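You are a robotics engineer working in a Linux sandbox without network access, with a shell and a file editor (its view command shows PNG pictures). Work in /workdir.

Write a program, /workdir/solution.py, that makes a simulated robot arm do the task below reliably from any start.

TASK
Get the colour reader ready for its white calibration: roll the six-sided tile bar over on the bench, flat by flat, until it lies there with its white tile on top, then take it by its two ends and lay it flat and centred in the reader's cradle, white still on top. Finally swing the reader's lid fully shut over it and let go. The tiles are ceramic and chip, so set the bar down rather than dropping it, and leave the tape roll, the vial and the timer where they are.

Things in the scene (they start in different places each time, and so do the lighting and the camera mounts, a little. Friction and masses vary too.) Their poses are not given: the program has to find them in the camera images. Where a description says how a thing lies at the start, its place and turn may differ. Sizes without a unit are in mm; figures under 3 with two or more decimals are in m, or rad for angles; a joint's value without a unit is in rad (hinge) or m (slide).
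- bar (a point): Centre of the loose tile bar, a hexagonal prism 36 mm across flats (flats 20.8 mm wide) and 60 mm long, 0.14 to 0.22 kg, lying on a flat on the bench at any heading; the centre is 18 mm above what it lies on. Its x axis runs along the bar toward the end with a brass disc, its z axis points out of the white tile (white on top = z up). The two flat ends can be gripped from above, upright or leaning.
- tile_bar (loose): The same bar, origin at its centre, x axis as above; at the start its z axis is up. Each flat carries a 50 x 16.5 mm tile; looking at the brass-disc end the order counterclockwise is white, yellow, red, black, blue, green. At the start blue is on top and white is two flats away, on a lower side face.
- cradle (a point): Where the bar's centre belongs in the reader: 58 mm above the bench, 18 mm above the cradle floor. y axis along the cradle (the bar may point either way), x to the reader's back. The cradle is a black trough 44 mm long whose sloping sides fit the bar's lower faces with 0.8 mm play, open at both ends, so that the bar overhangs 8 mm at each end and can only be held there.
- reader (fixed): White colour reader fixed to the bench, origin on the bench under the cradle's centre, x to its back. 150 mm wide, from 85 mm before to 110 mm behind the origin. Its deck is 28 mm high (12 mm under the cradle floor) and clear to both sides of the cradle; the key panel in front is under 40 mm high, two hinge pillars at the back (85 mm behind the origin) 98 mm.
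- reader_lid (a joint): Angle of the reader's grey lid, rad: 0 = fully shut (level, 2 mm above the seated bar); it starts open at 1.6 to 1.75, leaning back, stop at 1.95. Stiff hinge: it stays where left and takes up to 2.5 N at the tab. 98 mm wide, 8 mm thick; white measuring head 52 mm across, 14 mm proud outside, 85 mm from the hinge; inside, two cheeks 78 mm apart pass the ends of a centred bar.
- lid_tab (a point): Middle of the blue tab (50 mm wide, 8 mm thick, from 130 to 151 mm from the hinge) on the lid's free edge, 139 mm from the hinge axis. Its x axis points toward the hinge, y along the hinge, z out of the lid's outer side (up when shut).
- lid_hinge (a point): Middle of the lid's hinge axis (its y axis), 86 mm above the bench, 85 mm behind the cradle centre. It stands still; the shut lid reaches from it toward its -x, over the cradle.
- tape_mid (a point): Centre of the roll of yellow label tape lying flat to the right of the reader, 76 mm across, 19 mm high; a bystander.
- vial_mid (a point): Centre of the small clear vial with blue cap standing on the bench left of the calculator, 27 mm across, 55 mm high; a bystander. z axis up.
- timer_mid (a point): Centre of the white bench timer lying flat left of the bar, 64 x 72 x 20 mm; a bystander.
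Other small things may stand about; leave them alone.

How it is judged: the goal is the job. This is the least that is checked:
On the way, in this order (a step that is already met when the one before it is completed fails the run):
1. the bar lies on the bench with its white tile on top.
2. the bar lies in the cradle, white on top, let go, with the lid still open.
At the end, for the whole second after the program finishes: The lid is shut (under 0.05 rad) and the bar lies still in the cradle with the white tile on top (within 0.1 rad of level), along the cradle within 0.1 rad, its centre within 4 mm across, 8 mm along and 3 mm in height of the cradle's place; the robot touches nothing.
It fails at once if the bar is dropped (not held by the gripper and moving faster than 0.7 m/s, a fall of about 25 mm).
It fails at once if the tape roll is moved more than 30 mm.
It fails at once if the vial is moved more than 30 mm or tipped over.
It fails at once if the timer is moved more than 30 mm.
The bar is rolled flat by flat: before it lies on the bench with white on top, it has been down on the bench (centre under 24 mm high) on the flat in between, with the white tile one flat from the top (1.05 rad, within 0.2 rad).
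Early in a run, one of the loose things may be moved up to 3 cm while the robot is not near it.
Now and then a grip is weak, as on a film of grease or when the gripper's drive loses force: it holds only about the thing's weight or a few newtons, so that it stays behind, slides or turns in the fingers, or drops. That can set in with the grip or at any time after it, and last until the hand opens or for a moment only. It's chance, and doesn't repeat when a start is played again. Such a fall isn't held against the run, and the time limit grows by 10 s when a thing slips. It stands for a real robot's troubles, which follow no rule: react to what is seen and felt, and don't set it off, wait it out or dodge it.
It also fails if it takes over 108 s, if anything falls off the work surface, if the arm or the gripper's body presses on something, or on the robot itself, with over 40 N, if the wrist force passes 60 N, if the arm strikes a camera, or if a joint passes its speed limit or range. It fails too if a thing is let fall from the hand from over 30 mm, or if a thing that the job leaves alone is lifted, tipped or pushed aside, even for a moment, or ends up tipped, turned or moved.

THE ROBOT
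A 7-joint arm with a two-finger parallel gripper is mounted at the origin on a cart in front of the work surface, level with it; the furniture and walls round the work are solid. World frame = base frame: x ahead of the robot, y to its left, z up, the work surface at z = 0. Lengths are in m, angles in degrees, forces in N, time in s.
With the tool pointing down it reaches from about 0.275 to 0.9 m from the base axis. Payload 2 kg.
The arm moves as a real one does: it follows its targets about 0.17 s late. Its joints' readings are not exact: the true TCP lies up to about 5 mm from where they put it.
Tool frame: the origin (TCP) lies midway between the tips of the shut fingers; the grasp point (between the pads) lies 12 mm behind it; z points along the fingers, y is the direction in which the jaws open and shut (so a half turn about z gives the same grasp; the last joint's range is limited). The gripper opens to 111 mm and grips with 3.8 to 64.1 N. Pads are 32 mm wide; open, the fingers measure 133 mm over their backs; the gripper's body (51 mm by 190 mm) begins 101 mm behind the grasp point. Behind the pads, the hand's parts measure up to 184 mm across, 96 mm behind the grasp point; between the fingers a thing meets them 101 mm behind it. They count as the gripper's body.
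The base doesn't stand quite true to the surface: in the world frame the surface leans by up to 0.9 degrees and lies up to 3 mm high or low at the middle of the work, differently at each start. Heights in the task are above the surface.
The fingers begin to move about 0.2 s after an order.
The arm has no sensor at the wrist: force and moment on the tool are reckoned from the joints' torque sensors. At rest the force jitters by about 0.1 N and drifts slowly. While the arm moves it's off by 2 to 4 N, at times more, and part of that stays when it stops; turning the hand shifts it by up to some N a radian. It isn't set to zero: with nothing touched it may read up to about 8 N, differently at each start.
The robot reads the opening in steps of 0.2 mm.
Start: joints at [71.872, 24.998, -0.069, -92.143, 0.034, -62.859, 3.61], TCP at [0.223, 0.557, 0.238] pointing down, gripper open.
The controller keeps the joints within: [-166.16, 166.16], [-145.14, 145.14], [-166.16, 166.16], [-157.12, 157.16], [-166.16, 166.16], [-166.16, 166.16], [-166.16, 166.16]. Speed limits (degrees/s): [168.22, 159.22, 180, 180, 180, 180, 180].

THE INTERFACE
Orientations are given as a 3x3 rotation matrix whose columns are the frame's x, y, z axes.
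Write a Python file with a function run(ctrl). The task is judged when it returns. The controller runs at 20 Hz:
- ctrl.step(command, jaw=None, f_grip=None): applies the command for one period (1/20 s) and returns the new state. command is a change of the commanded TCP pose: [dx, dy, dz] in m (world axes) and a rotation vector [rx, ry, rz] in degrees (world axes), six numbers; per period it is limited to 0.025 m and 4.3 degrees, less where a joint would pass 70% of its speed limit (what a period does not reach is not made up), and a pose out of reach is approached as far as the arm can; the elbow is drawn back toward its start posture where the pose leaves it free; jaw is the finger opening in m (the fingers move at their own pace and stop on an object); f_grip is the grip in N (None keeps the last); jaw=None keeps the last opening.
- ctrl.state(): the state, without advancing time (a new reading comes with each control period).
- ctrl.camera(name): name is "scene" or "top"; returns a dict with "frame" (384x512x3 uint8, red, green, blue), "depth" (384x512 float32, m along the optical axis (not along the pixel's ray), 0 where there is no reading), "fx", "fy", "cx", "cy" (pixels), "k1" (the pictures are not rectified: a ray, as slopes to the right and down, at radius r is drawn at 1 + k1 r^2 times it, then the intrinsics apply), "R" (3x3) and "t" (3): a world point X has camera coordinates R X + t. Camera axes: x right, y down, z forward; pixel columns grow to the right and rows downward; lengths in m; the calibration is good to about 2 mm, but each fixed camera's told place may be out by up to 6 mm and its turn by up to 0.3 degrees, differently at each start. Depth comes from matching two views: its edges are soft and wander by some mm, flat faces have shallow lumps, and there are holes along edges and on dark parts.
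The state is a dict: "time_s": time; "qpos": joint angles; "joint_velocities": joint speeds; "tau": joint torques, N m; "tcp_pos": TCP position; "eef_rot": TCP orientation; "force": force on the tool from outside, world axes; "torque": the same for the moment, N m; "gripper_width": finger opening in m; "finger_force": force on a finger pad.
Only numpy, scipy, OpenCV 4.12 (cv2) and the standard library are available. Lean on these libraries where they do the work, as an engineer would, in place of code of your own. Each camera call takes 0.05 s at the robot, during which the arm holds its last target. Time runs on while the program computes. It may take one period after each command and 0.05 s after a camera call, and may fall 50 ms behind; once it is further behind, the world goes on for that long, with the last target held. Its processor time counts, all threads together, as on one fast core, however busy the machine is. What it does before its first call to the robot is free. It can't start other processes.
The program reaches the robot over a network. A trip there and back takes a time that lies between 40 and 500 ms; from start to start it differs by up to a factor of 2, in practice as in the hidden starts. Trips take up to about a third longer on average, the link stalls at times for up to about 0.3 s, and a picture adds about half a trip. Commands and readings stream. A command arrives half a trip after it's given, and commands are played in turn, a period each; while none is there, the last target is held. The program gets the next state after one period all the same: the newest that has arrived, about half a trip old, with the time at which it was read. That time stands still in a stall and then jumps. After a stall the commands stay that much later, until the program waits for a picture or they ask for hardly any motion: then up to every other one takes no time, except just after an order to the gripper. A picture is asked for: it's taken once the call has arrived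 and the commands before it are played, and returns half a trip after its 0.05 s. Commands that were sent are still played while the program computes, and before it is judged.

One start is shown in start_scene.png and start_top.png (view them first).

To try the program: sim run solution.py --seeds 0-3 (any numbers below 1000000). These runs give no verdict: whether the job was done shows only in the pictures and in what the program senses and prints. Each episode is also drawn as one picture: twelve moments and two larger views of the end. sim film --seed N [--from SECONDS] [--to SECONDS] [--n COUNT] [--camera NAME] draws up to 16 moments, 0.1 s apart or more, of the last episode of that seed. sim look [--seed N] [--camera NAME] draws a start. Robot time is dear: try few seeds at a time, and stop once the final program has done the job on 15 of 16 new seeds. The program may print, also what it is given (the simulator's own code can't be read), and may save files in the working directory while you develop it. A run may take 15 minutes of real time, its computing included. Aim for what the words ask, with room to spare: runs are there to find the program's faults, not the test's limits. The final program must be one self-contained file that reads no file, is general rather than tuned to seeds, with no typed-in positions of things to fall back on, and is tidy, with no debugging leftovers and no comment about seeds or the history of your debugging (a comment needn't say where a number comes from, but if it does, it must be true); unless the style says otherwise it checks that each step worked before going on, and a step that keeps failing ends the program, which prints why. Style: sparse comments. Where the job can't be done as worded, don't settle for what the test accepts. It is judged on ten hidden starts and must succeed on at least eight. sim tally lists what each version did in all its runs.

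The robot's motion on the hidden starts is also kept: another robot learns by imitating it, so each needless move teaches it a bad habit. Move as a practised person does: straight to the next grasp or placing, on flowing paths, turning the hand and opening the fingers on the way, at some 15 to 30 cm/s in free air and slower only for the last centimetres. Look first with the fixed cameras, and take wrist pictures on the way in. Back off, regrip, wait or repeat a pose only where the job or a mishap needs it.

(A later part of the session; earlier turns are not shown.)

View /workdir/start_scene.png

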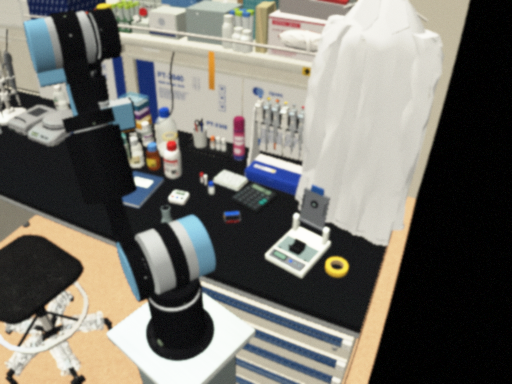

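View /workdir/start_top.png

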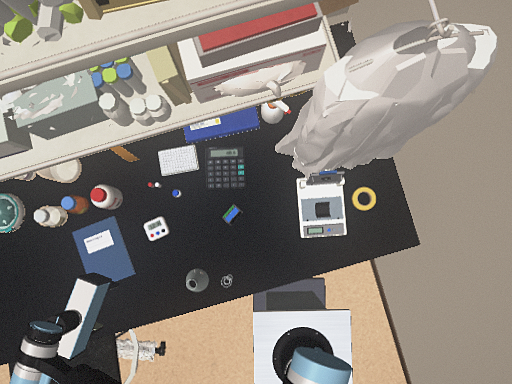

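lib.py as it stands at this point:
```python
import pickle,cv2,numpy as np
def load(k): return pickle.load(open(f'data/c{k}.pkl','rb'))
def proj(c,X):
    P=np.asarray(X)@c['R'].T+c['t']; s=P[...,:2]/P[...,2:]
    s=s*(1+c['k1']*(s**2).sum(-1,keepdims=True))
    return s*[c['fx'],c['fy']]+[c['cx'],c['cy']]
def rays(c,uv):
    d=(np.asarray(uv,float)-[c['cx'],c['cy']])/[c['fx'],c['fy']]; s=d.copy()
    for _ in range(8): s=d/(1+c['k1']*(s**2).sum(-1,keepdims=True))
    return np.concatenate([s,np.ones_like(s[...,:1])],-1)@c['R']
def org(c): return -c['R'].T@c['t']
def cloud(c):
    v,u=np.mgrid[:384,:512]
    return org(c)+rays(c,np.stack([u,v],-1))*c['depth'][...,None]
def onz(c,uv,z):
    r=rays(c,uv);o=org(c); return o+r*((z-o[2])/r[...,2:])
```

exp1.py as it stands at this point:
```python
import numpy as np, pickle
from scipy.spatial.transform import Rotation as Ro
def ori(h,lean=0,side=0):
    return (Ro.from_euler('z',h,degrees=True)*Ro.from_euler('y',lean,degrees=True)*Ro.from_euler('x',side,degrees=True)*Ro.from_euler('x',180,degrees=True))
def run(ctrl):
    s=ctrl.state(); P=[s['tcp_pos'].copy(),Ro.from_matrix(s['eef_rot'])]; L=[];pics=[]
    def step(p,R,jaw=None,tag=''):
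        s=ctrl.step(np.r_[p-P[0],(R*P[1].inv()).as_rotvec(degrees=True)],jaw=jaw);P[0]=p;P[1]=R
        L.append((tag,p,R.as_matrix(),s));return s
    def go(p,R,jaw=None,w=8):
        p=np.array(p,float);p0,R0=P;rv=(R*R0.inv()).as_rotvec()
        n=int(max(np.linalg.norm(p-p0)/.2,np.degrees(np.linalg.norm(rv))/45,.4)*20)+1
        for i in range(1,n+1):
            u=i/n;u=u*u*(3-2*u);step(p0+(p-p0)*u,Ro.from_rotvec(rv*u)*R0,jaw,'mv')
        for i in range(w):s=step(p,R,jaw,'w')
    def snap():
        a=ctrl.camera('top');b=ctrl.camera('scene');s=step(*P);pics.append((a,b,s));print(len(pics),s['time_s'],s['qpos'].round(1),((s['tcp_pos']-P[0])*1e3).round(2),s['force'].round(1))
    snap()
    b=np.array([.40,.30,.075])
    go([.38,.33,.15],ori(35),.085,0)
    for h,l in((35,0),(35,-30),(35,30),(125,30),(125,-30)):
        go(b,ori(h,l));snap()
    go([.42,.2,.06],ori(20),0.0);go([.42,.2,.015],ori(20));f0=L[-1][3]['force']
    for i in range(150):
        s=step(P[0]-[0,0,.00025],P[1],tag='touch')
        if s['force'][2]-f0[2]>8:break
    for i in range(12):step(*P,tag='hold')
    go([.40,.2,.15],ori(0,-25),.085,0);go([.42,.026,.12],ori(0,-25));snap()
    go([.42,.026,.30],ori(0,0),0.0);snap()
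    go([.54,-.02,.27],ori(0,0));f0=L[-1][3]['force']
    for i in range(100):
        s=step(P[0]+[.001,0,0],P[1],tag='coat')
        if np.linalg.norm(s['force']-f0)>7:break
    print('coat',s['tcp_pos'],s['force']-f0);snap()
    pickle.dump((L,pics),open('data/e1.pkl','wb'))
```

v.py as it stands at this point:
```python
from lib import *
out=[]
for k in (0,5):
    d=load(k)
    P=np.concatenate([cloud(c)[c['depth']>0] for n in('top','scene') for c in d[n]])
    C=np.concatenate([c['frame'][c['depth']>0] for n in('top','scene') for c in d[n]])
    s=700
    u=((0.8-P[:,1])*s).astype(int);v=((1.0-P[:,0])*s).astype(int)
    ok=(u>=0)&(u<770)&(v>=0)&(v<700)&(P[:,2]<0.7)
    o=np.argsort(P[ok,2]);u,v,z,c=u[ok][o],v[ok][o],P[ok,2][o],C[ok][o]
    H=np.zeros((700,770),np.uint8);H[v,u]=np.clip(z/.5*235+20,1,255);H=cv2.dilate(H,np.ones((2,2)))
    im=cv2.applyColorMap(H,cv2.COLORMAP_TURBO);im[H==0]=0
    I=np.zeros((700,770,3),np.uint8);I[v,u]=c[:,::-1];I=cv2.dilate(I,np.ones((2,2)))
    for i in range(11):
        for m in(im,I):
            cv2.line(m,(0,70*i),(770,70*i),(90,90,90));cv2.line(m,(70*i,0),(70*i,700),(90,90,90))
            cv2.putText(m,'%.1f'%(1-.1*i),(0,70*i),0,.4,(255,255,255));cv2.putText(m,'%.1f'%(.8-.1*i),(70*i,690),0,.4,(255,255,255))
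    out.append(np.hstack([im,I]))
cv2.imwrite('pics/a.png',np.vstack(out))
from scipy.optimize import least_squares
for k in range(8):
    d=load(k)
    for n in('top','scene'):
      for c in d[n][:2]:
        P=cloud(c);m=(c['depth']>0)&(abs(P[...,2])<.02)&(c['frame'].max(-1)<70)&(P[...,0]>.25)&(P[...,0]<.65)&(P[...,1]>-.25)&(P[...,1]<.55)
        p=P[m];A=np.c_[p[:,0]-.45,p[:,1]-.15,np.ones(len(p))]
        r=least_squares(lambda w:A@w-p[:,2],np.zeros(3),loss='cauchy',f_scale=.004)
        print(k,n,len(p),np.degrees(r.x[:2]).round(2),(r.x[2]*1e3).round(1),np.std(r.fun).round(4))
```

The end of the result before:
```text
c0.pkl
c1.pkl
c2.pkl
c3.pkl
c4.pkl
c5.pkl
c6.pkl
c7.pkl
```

```bash
cd /workdir; cat > v.py <<'E'
from lib import *
d=load(5);c=d['top'][0];f=c['frame'].astype(float)
m=np.zeros((384,512),bool);m[215:245,190:218]=1;m&=(f[...,2]-f[...,0]>60)&(f[...,2]>180)
v,u=np.nonzero(m);p=onz(c,np.c_[u,v],.035)[:,:2];w,V=np.linalg.eigh(np.cov(p.T));print(p.mean(0),np.degrees(np.arctan2(V[1,1],V[0,1])),np.sqrt(12*w))
E
python3 v.py
python3 - <<'E'
s=open('exp1.py').read()
i=s.index("    snap()\n    b=")
s=s[:i].replace("pics.append((a,b,s));","pics.append((a,b,s));pickle.dump((L,pics),open('data/e1.pkl','wb'));")+'''    snap()
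    b=np.array([.40,.30,.075])
    go([.38,.33,.15],ori(35),.085,0)
    for h,l in((35,-30),(35,30),(125,30),(125,-30)):
        go(b,ori(h,l));snap()
    go([.42,.2,.06],ori(20),0.0);go([.42,.2,.012],ori(20));f0=L[-1][3]['force']
    for i in range(150):
        s=step(P[0]-[0,0,.00025],P[1],tag='touch')
        if s['force'][2]-f0[2]>6:break
    for i in range(12):step(*P,tag='hold')
    go([.42,.2,.08],ori(20),.085,0)
    B=np.array([BX,BY,.021]);R=ori(BH,-30);z=R.apply([0,0,1])
    go(B-z*.05,R,.09);snap()
    go(B+z*.008,R);snap()
    for i in range(25):step(*P,jaw=.04,tag='close')
    snap()
    go(P[0]+[0,0,.1],R,None,0);go([.42,.026,.13],ori(0,-30),None,0);go([.424,.026,.085],ori(0,-30));snap()
    go([.42,.026,.13],ori(0,-30),None,0);go(B+[0,0,.1],R,None,0);go(B+z*.008+[0,0,.01],R);f0=L[-1][3]['force']
    for i in range(150):
        s=step(P[0]-[0,0,.0004],P[1],tag='touch2')
        if s['force'][2]-f0[2]>6:break
    for i in range(12):step(*P,tag='hold2')
    for i in range(20):step(*P,jaw=.09,tag='open')
    snap()
'''
open('exp2.py','w').write(s)
E
```

```text
[0.40257577 0.30218309] -150.04771872458332 [0.01640167 0.05091892]
```

```bash
cd /workdir; sed -i 's/BX/.4026/;s/BY/.3022/;s/BH/-60/' exp2.py; sim run exp2.py --seeds 5-5; cat > v.py <<'E'
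from lib import *
L,pics=pickle.load(open('data/e1.pkl','rb'))
A=[]
for a,b,s in pics[1:]:
    r=[]
    for c in(a,b):
        u,v=proj(c,s['tcp_pos']+[0,0,.04]).round().astype(int)
        r.append(cv2.resize(c['frame'][v-55:v+55,u-55:u+55,::-1],None,fx=3.5,fy=3.5,interpolation=cv2.INTER_CUBIC))
    A.append(np.hstack(r))
A+=[A[0]*0]*(len(A)%2)
cv2.imwrite('pics/a.png',np.vstack([np.hstack(A[i:i+2]) for i in range(0,len(A),2)]))
for tag in('touch','touch2'):
    I=[i for i,l in enumerate(L) if l[0]==tag]
    for l in L[I[-1]-14:I[-1]+13]:print(l[0],round(l[3]['time_s'],2),(l[1][2]*1e3).round(2),(l[3]['tcp_pos']*1e3).round(2),l[3]['force'].round(1),l[3]['torque'].round(2))
for l in L:
    if l[0] in('close','open'):print(l[0],round(l[3]['time_s'],2),l[3]['gripper_width'],l[3]['finger_force'],l[3]['force'].round(1))
E
python3 v.py
```

View /workdir/pics/a.png

```text
seed 5: ran (35.33 s)
  peaks (forces smoothed over 0.04 s; joint_speed as a share of its limit): {'wrist_N': 47.89, 'joint_speed': 0.66}
  printed:
    1 0.4417 [ 71.9  25.   -0.1 -92.1   0.  -62.9   3.6] [0.02 0.02 0.01] [-0.2 -1.5 -0.4]
    2 3.4833 [  49.1   25.    -5.5 -139.2   10.5   13.8   -1.1] [0.02 0.38 0.46] [-0.4 -3.5 -0.8]
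    3 5.7583 [ 39.3  45.2   0.6 -89.    2.  -75.8   3.7] [0.02 0.23 0.62] [ 3.4 -1.5 -1.5]
    4 8.6917 [  61.3   36.    -2.7 -115.2  -35.8  -48.   -37.3] [-0.05  0.14  0.24] [-1.6 -1.5 -1.6]
    5 10.9417 [   2.    31.7   25.4 -115.1   23.8  -44.  -118.9] [-0.42  0.77  0.39] [ 1.2 -5.1 -0.6]
    6 21.175 [  85.9   53.5  -38.5 -101.6    5.   -46.6  112.8] [0.13 0.01 0.55] [ 2.2 -4.4  0.4]
    7 22.5 [  80.3   54.6  -32.1 -105.5   -1.   -38.9  117.8] [0.05 0.4  0.6 ] [ 2.1 -2.5  0. ]
    8 24.2333 [  77.5   52.2  -27.6 -106.9   -7.8  -38.9  123.7] [0.09 0.18 0.37] [ 1.6 -3.  -2. ]
    9 27.525 [  42.3   31.8  -34.4 -148.3  -20.9   26.4   37.8] [-0.79 -0.25 -0.04] [-0.1 -2.4 -1.6]
    10 33.9167 [  76.9   52.   -26.7 -107.2   -9.   -38.7  124.9] [0.06 0.15 0.37] [ 2.9 -3.4 -0.9]
seed 5 drawn, picture: /workdir/pics/film_10_5.png
1 run
touch 16.64 1.75 [420.07 200.23   3.54] [ 1.6 -2.2  0.3] [-0.69 -0.45  0.2 ]
touch 16.69 1.5 [420.07 200.23   3.32] [ 1.5 -2.1  0. ] [-0.68 -0.42  0.21]
touch 16.74 1.25 [420.12 200.25   3.11] [ 1.5 -2.2  0.2] [-0.68 -0.39  0.23]
touch 16.78 1.0 [420.13 200.27   2.94] [ 1.4 -2.7  0.4] [-0.78 -0.33  0.3 ]
touch 16.83 0.75 [420.16 200.29   2.74] [ 1.  -2.6  0.7] [-0.75 -0.18  0.34]
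touch 16.88 0.5 [420.18 200.31   2.54] [ 1.1 -2.7  0.6] [-0.75 -0.18  0.35]
touch 16.94 0.25 [420.22 200.33   2.31] [ 0.9 -2.5  0.7] [-0.69 -0.17  0.32]
touch 16.99 -0.0 [420.24 200.36   2.12] [ 1.1 -2.6  0.7] [-0.71 -0.2   0.31]
touch 17.04 -0.25 [420.28 200.37   1.93] [ 0.8 -2.8  0.6] [-0.78 -0.18  0.37]
touch 17.09 -0.5 [420.29 200.39   1.7 ] [ 0.8 -2.7  0.8] [-0.77 -0.1   0.39]
touch 17.13 -0.75 [420.28 200.37   1.46] [ 0.7 -2.7  0.9] [-0.76 -0.09  0.38]
touch 17.18 -1.0 [420.23 200.34   1.12] [ 1.  -2.4  0.9] [-0.66 -0.15  0.31]
touch 17.24 -1.25 [420.15 200.28   0.69] [ 1.3 -2.2  0.4] [-0.63 -0.32  0.22]
touch 17.28 -1.5 [4.2010e+02 2.0025e+02 4.0000e-01] [ 1.2 -2.2  0.5] [-0.63 -0.27  0.24]
touch 17.33 -1.75 [4.2010e+02 2.0024e+02 2.5000e-01] [-1.7 -1.5 19.3] [-0.27  0.37  0.24]
hold 17.38 -1.75 [4.2010e+02 2.0024e+02 2.1000e-01] [-4.1 -1.4 28.6] [-0.19  0.86  0.26]
hold 17.43 -1.75 [4.2010e+02 2.0025e+02 1.8000e-01] [-5.5 -1.1 37.9] [-0.05  1.18  0.27]
hold 17.48 -1.75 [4.2009e+02 2.0024e+02 1.6000e-01] [-6.8 -1.2 44.7] [-0.05  1.41  0.28]
hold 17.54 -1.75 [4.2010e+02 2.0024e+02 1.6000e-01] [-7.2 -1.3 46.3] [-0.1   1.5   0.28]
hold 17.59 -1.75 [4.2010e+02 2.0023e+02 1.6000e-01] [-7.  -1.4 46.7] [-0.1   1.42  0.27]
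hold 17.63 -1.75 [4.2010e+02 2.0025e+02 1.6000e-01] [-6.7 -1.4 46.6] [-0.09  1.35  0.27]
hold 17.68 -1.75 [4.2010e+02 2.0024e+02 1.6000e-01] [-6.5 -1.4 46.7] [-0.09  1.32  0.27]
hold 17.74 -1.75 [4.2010e+02 2.0024e+02 1.6000e-01] [-6.8 -1.4 47.3] [-0.09  1.37  0.28]
hold 17.79 -1.75 [4.2010e+02 2.0024e+02 1.5000e-01] [-6.9 -1.2 47.4] [-0.1   1.36  0.27]
hold 17.83 -1.75 [4.2009e+02 2.0024e+02 1.5000e-01] [-6.7 -1.3 47.4] [-0.11  1.37  0.27]
hold 17.89 -1.75 [4.2010e+02 2.0024e+02 1.6000e-01] [-6.9 -1.4 47.3] [-0.11  1.37  0.28]
hold 17.94 -1.75 [4.2010e+02 2.0025e+02 1.5000e-01] [-6.9 -1.4 47.4] [-0.11  1.37  0.28]
touch2 31.13 17.27 [404.62 298.86  19.73] [ 2.3 -2.1 -2. ] [-0.06 -0.36 -0.45]
touch2 31.18 16.87 [404.61 298.87  19.33] [ 2.4 -2.2 -1.6] [-0.05 -0.37 -0.44]
touch2 31.23 16.47 [404.61 298.86  18.91] [ 2.1 -2.3 -1.5] [-0.08 -0.32 -0.46]
touch2 31.28 16.07 [404.61 298.86  18.51] [ 2.1 -2.3 -1.3] [-0.12 -0.32 -0.48]
touch2 31.32 15.67 [404.6  298.85  18.18] [ 1.9 -2.3 -1.1] [-0.09 -0.37 -0.47]
touch2 31.38 15.27 [404.6  298.87  17.78] [ 2.2 -2.4 -1.3] [-0.09 -0.36 -0.46]
touch2 31.43 14.87 [404.61 298.86  17.38] [ 2.  -2.3 -1.4] [-0.1  -0.29 -0.46]
touch2 31.48 14.47 [404.6  298.86  16.91] [ 2.2 -2.3 -1.6] [-0.13 -0.33 -0.48]
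touch2 31.52 14.07 [404.6  298.87  16.58] [ 2.1 -2.8 -1.4] [-0.21 -0.31 -0.52]
touch2 31.57 13.67 [404.6  298.86  16.18] [ 1.8 -2.8 -1.4] [-0.29 -0.24 -0.55]
touch2 31.62 13.27 [404.61 298.87  15.78] [ 2.  -2.9 -1.5] [-0.3  -0.26 -0.55]
touch2 31.68 12.87 [404.6  298.86  15.31] [ 1.8 -2.7 -1.5] [-0.22 -0.2  -0.51]
touch2 31.73 12.47 [404.61 298.87  14.98] [ 1.7 -3.  -1.7] [-0.28 -0.19 -0.55]
touch2 31.78 12.07 [404.6  298.89  14.51] [ 1.4 -2.9 -1.6] [-0.3  -0.14 -0.55]
touch2 31.82 11.67 [404.64 298.82  14.29] [ 0.7 -2.   5.9] [-0.78 -0.49 -0.62]
hold2 31.88 11.67 [404.86 298.63  14.29] [ 0.1 -2.1  5.8] [-0.8  -0.36 -0.64]
hold2 31.93 11.67 [405.03 298.51  14.27] [-0.8 -1.4 10.3] [-1.08 -0.39 -0.68]
hold2 31.98 11.67 [405.14 298.41  14.25] [-1.5 -1.3 13.1] [-1.29 -0.47 -0.74]
hold2 32.02 11.67 [405.26 298.31  14.24] [-1.9 -1.  15.5] [-1.46 -0.46 -0.77]
hold2 32.08 11.67 [405.35 298.24  14.23] [-2.4 -1.  17. ] [-1.6  -0.48 -0.82]
hold2 32.13 11.67 [405.39 298.21  14.22] [-2.7 -1.  17.8] [-1.66 -0.46 -0.83]
hold2 32.18 11.67 [405.4  298.22  14.22] [-2.9 -0.8 18.1] [-1.69 -0.46 -0.85]
hold2 32.23 11.67 [405.4  298.21  14.22] [-2.5 -0.9 18.1] [-1.7  -0.48 -0.84]
hold2 32.27 11.67 [405.39 298.21  14.21] [-2.7 -0.9 18.2] [-1.7  -0.47 -0.84]
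hold2 32.33 11.67 [405.4  298.21  14.21] [-2.7 -0.8 18.1] [-1.71 -0.47 -0.85]
hold2 32.38 11.67 [405.4  298.21  14.2 ] [-2.5 -1.  18.1] [-1.72 -0.48 -0.84]
hold2 32.43 11.67 [405.4  298.21  14.2 ] [-2.6 -0.9 18.2] [-1.72 -0.47 -0.84]
close 22.55 0.09009 0.0 [ 1.9 -2.4 -0.1]
close 22.61 0.09009 0.0 [ 2.  -2.3 -0. ]
close 22.65 0.09009 0.0 [ 2.  -2.3  0.1]
close 22.7 0.09009 0.0 [ 2.1 -2.3 -0.1]
close 22.76 0.09009 0.0 [ 2.2 -2.4 -0. ]
close 22.8 0.09009 0.0 [ 2.  -2.2  0.1]
close 22.86 0.085358 0.0 [ 2.3 -2.  -0.2]
close 22.91 0.074256 0.0 [ 2.1 -2.3 -0.1]
close 22.95 0.063154 2.1147294365800917 [ 2.1 -0.9  0.7]
close 23.0 0.059878 31.993663776665926 [ 1.8 -2.6 -2. ]
close 23.06 0.059878 31.99393104761839 [ 2.3 -2.1 -1.9]
close 23.11 0.059878 31.99438236420974 [ 2.2 -2.3 -2. ]
close 23.15 0.059878 31.99465584475547 [ 2.  -2.4 -1.9]
close 23.2 0.059878 31.994727754499763 [ 2.  -2.4 -1.9]
close 23.25 0.059878 31.993754245340824 [ 2.2 -2.5 -1.7]
close 23.3 0.059878 31.993510995525867 [ 2.  -2.3 -1.7]
close 23.35 0.059878 31.994202041532844 [ 1.9 -2.4 -1.9]
close 23.41 0.059878 31.99365654028952 [ 2.  -2.3 -1.9]
close 23.46 0.059878 31.994167228695005 [ 1.9 -2.3 -1.6]
close 23.5 0.059878 31.99345087632537 [ 2.1 -2.4 -1.6]
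close 23.55 0.059878 31.994589956011623 [ 1.8 -2.3 -1.8]
close 23.6 0.059878 31.99448850704357 [ 2.  -2.4 -1.7]
close 23.65 0.059878 31.993895655032247 [ 1.9 -2.5 -1.8]
close 23.71 0.059878 31.99381659273058 [ 1.9 -2.3 -1.7]
close 23.75 0.059878 31.99446806218475 [ 1.9 -2.6 -1.9]
open 32.48 0.059878 32.00737490085885 [-2.8 -1.  18.1]
open 32.52 0.059878 32.00734475394711 [-2.6 -1.  18.1]
open 32.58 0.059878 32.00716765830293 [-2.6 -1.  18. ]
open 32.63 0.059878 32.00720120687038 [-2.6 -0.9 18.2]
open 32.68 0.059878 32.00699823908508 [-2.5 -1.  18. ]
open 32.73 0.059878 32.00716859428212 [-2.5 -1.1 18. ]
open 32.78 0.06461 0.0 [ 1.2 -3.5 -0.1]
open 32.83 0.07371 0.0 [ 1.9 -3.6 -0.5]
open 32.88 0.084994 0.0 [ 2.  -3.5 -0.5]
open 32.92 0.087906 0.0 [ 2.4 -3.6 -0.7]
open 32.98 0.08918000000000001 0.0 [ 2.2 -3.4 -0.5]
open 33.03 0.089726 0.0 [ 2.2 -3.5 -0.4]
open 33.08 0.089908 0.0 [ 2.6 -3.4 -0.5]
open 33.12 0.089908 0.0 [ 2.3 -3.3 -0.6]
open 33.18 0.089908 0.0 [ 2.6 -3.5 -0.5]
open 33.23 0.089908 0.0 [ 2.7 -3.6 -0.6]
open 33.27 0.089908 0.0 [ 2.7 -3.5 -0.6]
open 33.33 0.09009 0.0 [ 2.7 -3.3 -0.7]
open 33.38 0.09009 0.0 [ 2.8 -3.5 -0.6]
open 33.43 0.09009 0.0 [ 2.7 -3.4 -0.7]
```

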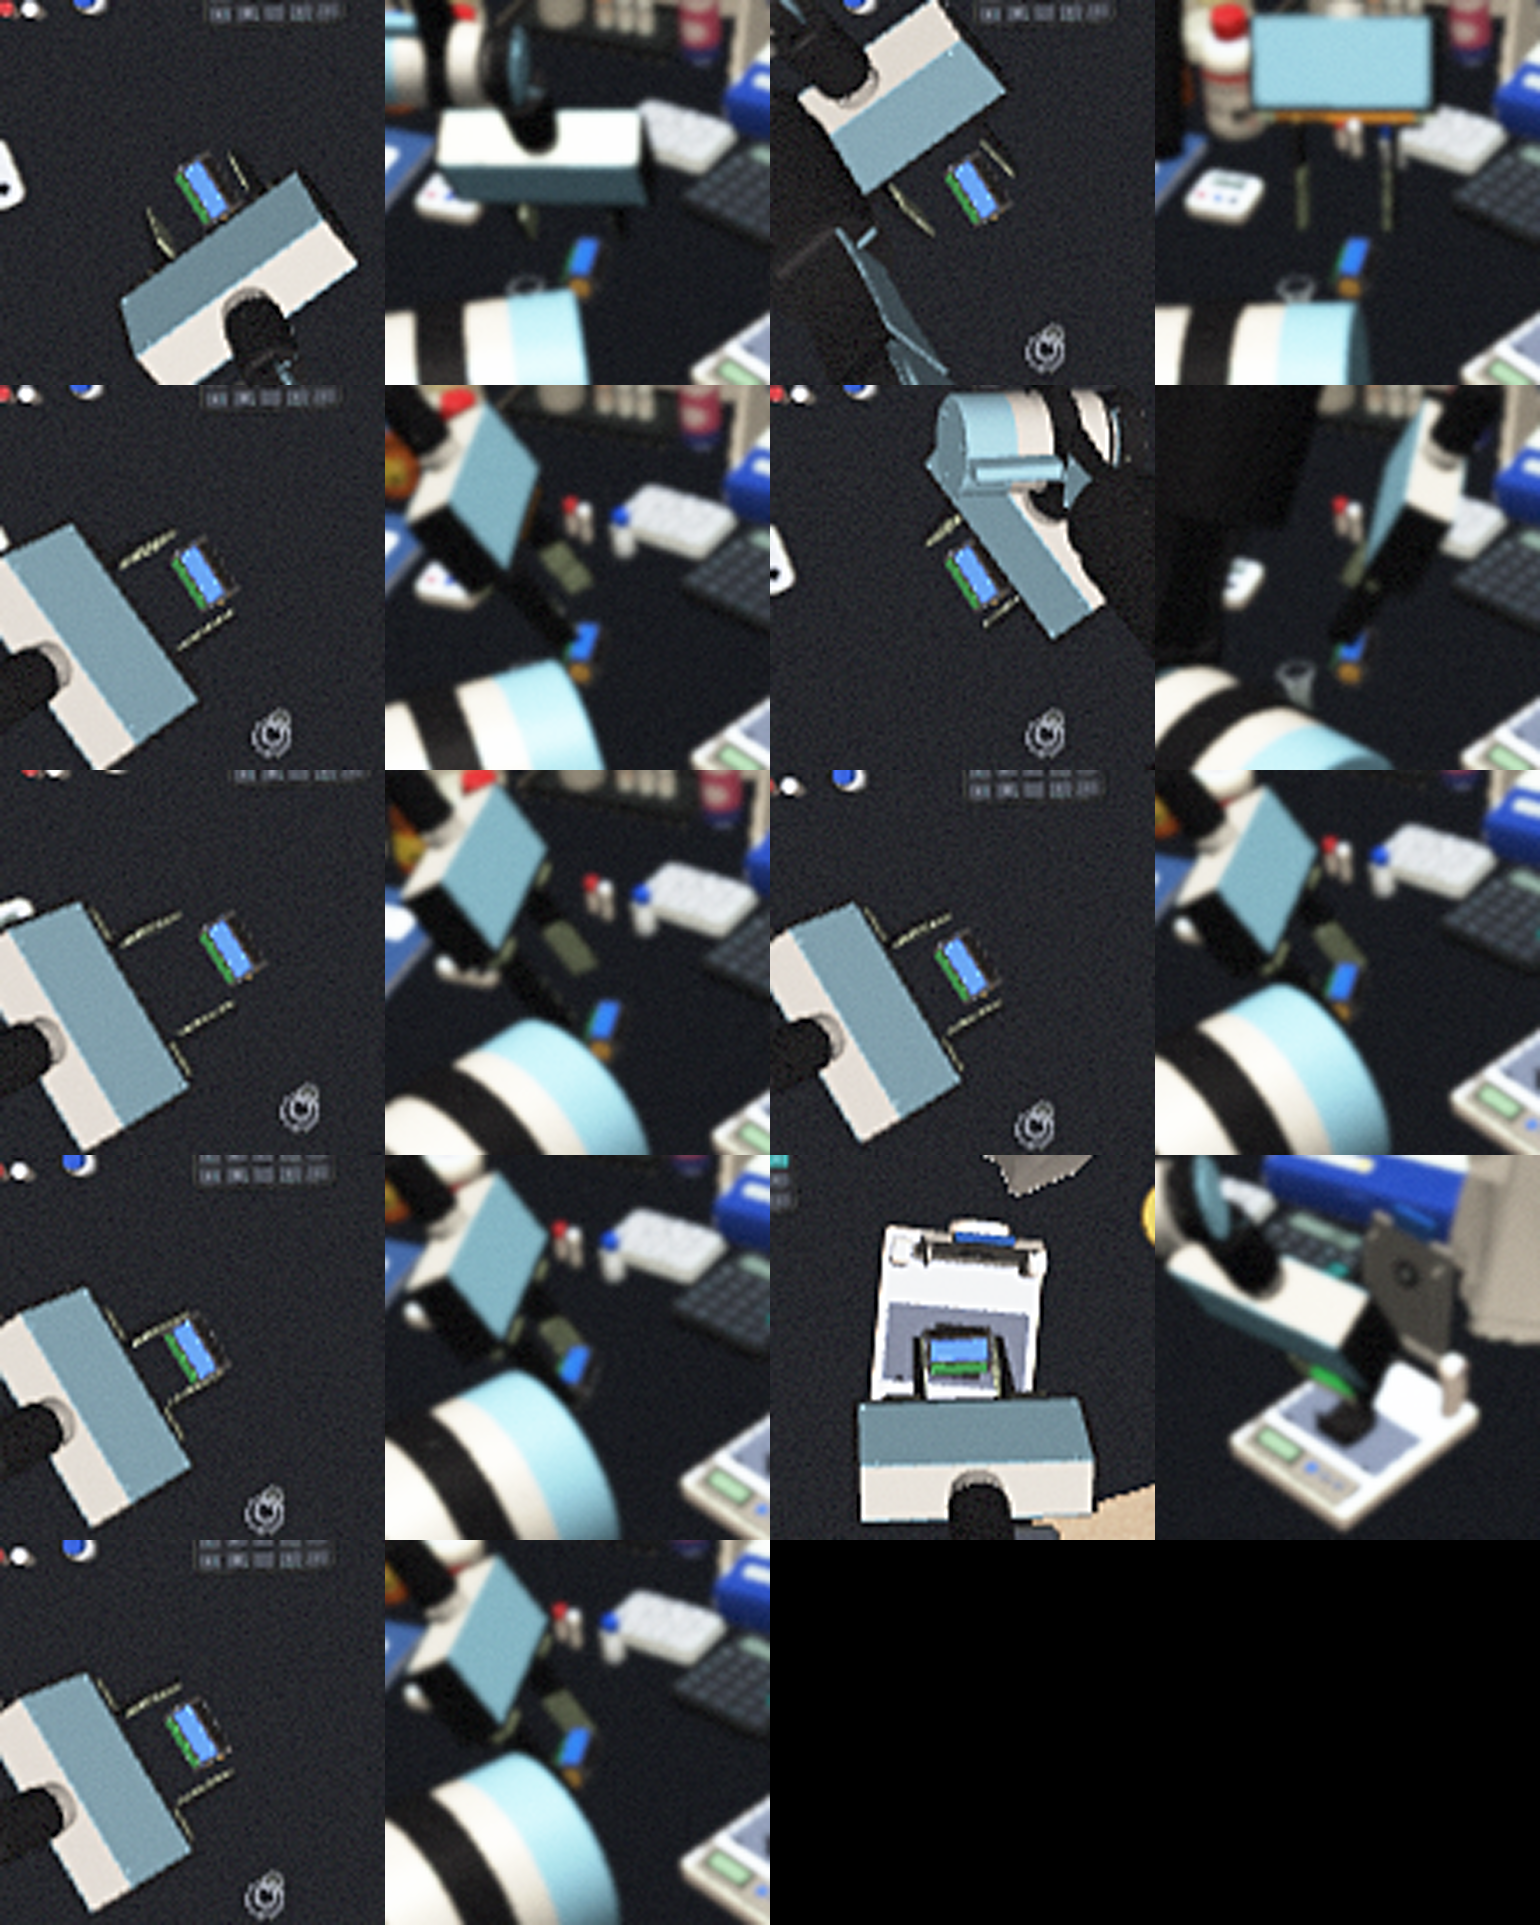

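```bash
cd /workdir; cat > kin.py <<'E'
from lib import *
from scipy.spatial.transform import Rotation as Ro
from scipy.optimize import least_squares
AX='zyzyzyz'
def fk(q,w,sg):
    q=np.atleast_2d(q);R=Ro.identity(len(q));p=np.zeros((len(q),3));ps=[]
    for i in range(7):
        R=R*Ro.from_euler(AX[i],sg[i]*q[:,i],degrees=True);p=p+R.apply(w[i]);ps.append(p)
    return p,R,ps
if __name__=='__main__':
    L,pics=pickle.load(open('data/e1.pkl','rb'))
    q=np.array([l[3]['qpos'] for l in L[::4]]);P=np.array([l[3]['tcp_pos'] for l in L[::4]]);R=Ro.from_matrix([l[3]['eef_rot'] for l in L[::4]])
    import itertools
    best=min((np.std((fk(q,np.zeros((7,3)),s)[1].inv()*R).as_matrix(),0).sum(),s) for s in itertools.product((1,-1),repeat=7));print(best);sg=best[1]
    print((fk(q,np.zeros((7,3)),sg)[1].inv()*R)[0].as_matrix().round(3))
    r=least_squares(lambda w:np.r_[(fk(q,w.reshape(7,3),sg)[0]-P).ravel(),1e-4*w],np.zeros(21));print(r.x.reshape(7,3).round(4),np.abs(r.fun).max())
    pickle.dump((r.x.reshape(7,3),sg),open('data/kin.pkl','wb'))
E
python3 kin.py
cat > v.py <<'E'
from lib import *
L,pics=pickle.load(open('data/e1.pkl','rb'))
A=[]
for a,b,s in pics[1:]:
    c=a;R=s['eef_rot'];p=s['tcp_pos']
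    sg=np.sign(R[2,0])
    y,z=np.meshgrid(np.arange(-.125,.125,.0005),np.arange(-.24,-.06,.0005))
    X=p+np.stack([y*0+sg*.0255,y,z],-1)@R.T
    uv=proj(c,X).astype(np.float32)
    im=cv2.remap(c['frame'][...,::-1].copy(),uv[...,0],uv[...,1],cv2.INTER_LINEAR)
    f=im.astype(float);ch=np.minimum(f[...,0],f[...,1])-f[...,2]
    pz=ch[:,110:170].mean(1);py=ch[150:200].mean(0);lv=np.median(ch[150:200,110:170])
    iz=np.nonzero(pz>lv/2)[0];iy=np.nonzero(py>lv/2)[0]
    P=cloud(c);Q=(P-p)@R;m=(abs(Q[...,1])<.075)&(Q[...,2]<-.13)&(Q[...,2]>-.19)&(abs(Q[...,0]-sg*.0255)<.02)&(c['depth']>0)
    print(sg,im[175,140],z[iz[[0,-1]],0].round(4),y[0,iy[[0,-1]]].round(4),m.sum(),np.median(Q[m][:,0]*sg).round(4))
    A.append(im)
cv2.imwrite('pics/a.png',np.vstack([np.hstack(A[i:i+3]) for i in range(0,9,3)]))
d=load(0);B=[]
for k in(0,3,4):
  d=load(k);r=[]
  c=d['top'][0];u,v=proj(c,[.4,.33,0]).round().astype(int);sl=np.s_[v-75:v+75,u-75:u+75]
  H=cloud(c)[...,2];h=cv2.applyColorMap(np.clip(H/.15*235+20,0,255).astype(np.uint8),cv2.COLORMAP_TURBO);h[c['depth']==0]=0
  r+=[c['frame'][sl][...,::-1],h[sl]]
  c=pics[4][1] if k==4 else d['scene'][0];u,v=proj(c,[.3,.3,0.05]).round().astype(int);r.append(c['frame'][v-75:v+75,u-75:u+75,::-1])
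  B.append(cv2.resize(np.hstack(r),None,fx=3.4,fy=3.4,interpolation=cv2.INTER_CUBIC))
cv2.imwrite('pics/b.png',np.vstack(B))
E
python3 v.py
```

View /workdir/pics/a.png

View /workdir/pics/b.png

```text
(np.float64(9.944729525244496e-16), (1, 1, 1, -1, 1, -1, 1))
[[-1. -0. -0.]
 [ 0. -1. -0.]
 [-0. -0.  1.]]
[[ 0.      0.045   0.3076]
 [-0.      0.045   0.2641]
 [ 0.     -0.039   0.2641]
 [-0.     -0.039   0.2111]
 [ 0.     -0.025   0.2111]
 [-0.     -0.025   0.1776]
 [-0.      0.      0.1776]] 3.075799991909717e-05
1.0 [147 135 109] [-0.215 -0.122] [-0.092  0.086] 472 0.0271
-1.0 [59 57 47] [-0.203  -0.1265] [-0.0555  0.0875] 498 0.0239
-1.0 [172 159 128] [-0.2215 -0.131 ] [-0.0875  0.0895] 695 0.0222
1.0 [159 146 118] [-0.2145 -0.121 ] [-0.087  0.092] 305 0.0273
1.0 [172 159 131] [-0.222 -0.132] [-0.0895  0.088 ] 724 0.0215
1.0 [174 161 132] [-0.2235 -0.133 ] [-0.0895  0.088 ] 624 0.0199
1.0 [171 159 127] [-0.2225 -0.132 ] [-0.0895  0.088 ] 590 0.0212
1.0 [155 143 116] [-0.219  -0.1275] [-0.092  0.085] 561 0.0223
1.0 [173 159 129] [-0.2225 -0.132 ] [-0.0895  0.088 ] 595 0.0199
```

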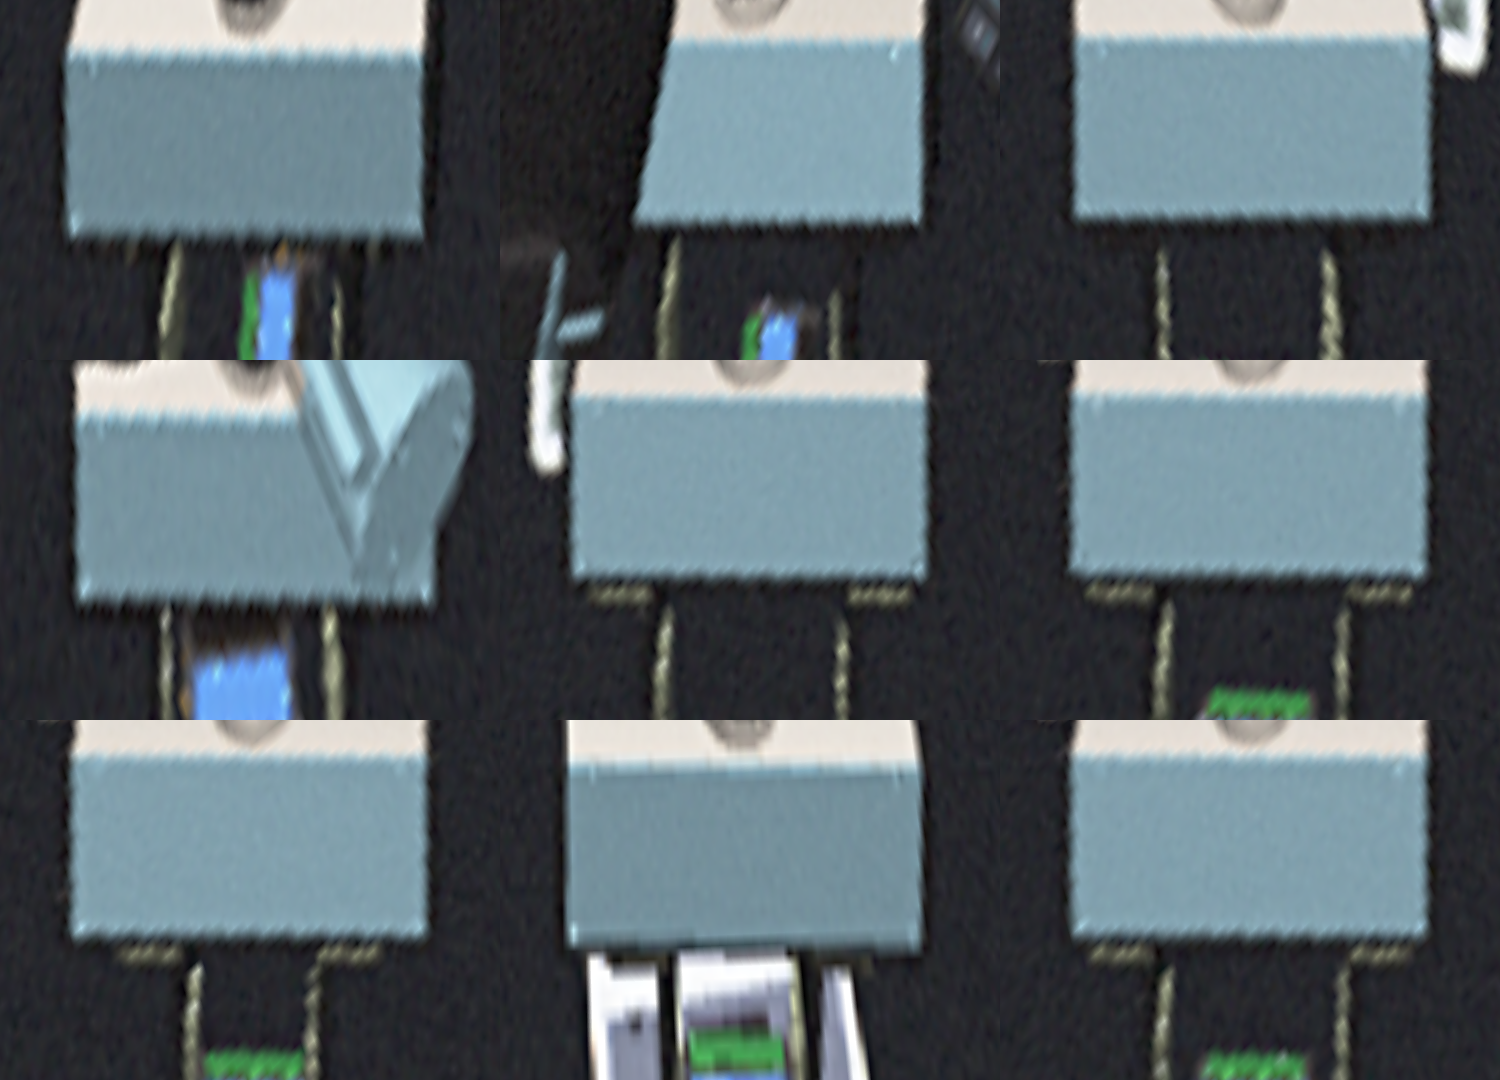

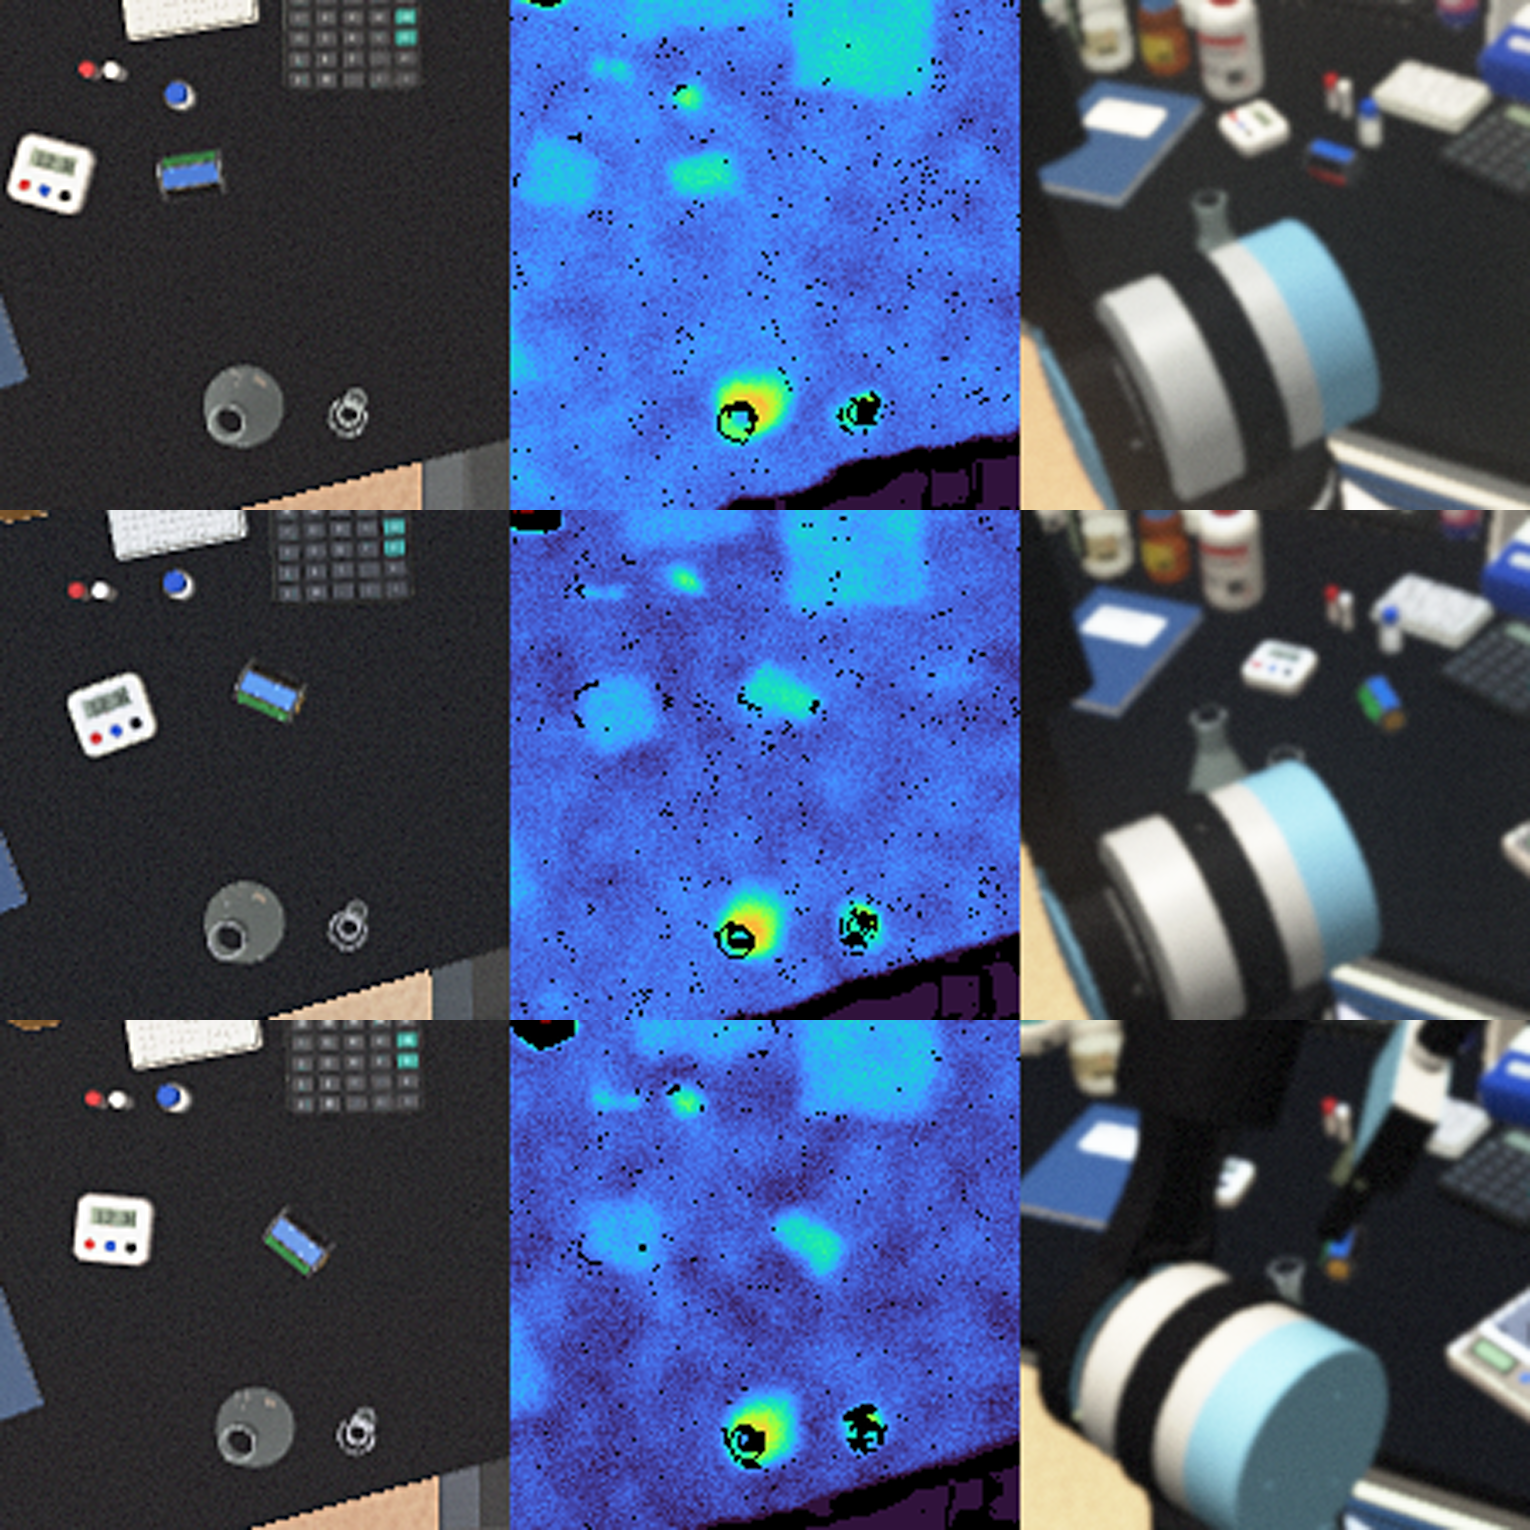

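```bash
cd /workdir; cat > v.py <<'E'
from lib import *
from kin import fk
from scipy.optimize import least_squares
ims=[]
for k in (0,3,5):
    d=load(k);im=np.full((640,500,3),255,np.uint8)
    for n,col in(('top',(0,0,255)),('scene',(255,0,0))):
        c=d[n][0];P=cloud(c)[c['depth']>0]
        a=np.radians(14.5);u=P[:,0]*np.cos(a)+P[:,1]*np.sin(a);v=-P[:,0]*np.sin(a)+P[:,1]*np.cos(a)
        m=(v>0)&(v<.4)&(u>.45)&(u<1.07)&(P[:,2]>-.02)&(P[:,2]<.77)
        im[((.78-P[m,2])*800).astype(int)-1,((u[m]-.45)*800).astype(int)]=col
    for i in range(8):
        cv2.line(im,(0,int((.78-.1*i)*800)),(500,int((.78-.1*i)*800)),(200,200,200));cv2.putText(im,'%.1f'%(.1*i),(0,int((.78-.1*i)*800)),0,.4,0)
        cv2.line(im,(40+80*i,0),(40+80*i,640),(200,200,200));cv2.putText(im,'%.1f'%(.5+.1*i),(40+80*i,12),0,.4,0)
    ims.append(im)
cv2.imwrite('pics/a.png',np.hstack(ims))
L,pics=pickle.load(open('data/e1.pkl','rb'));w,sg=pickle.load(open('data/kin.pkl','rb'))
for a,b,s in pics:
    ps=fk(s['qpos'],w,sg)[2];print([ps[i][0].round(3) for i in(2,4)],(s['tcp_pos']-.355*s['eef_rot'][:,2]).round(3))
for k in range(8):
    c=load(k)['top'][0];s=load(k)['scene'][0]
E
python3 v.py
```

View /workdir/pics/a.png

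```text
[array([0.021, 0.228, 0.786]), array([0.199, 0.565, 0.594])] [0.223 0.557 0.593]
[array([0.105, 0.199, 0.788]), array([0.241, 0.22 , 0.384])] [0.255 0.199 0.383]
[array([0.258, 0.277, 0.679]), array([0.53 , 0.422, 0.384])] [0.546 0.402 0.383]
[array([0.103, 0.296, 0.736]), array([0.274, 0.446, 0.375])] [0.298 0.446 0.382]
[array([0.29 , 0.065, 0.748]), array([0.5  , 0.178, 0.394])] [0.501 0.156 0.383]
[array([-0.03 ,  0.413,  0.641]), array([0.283, 0.49 , 0.361])] [0.302 0.477 0.373]
[array([0.015, 0.422, 0.63 ]), array([0.296, 0.463, 0.312])] [0.316 0.452 0.323]
[array([0.034, 0.408, 0.646]), array([0.295, 0.461, 0.312])] [0.316 0.452 0.322]
[array([0.153, 0.218, 0.768]), array([0.233, 0.046, 0.386])] [0.247 0.026 0.393]
[array([0.038, 0.407, 0.647]), array([0.295, 0.46 , 0.31 ])] [0.316 0.452 0.32 ]
```

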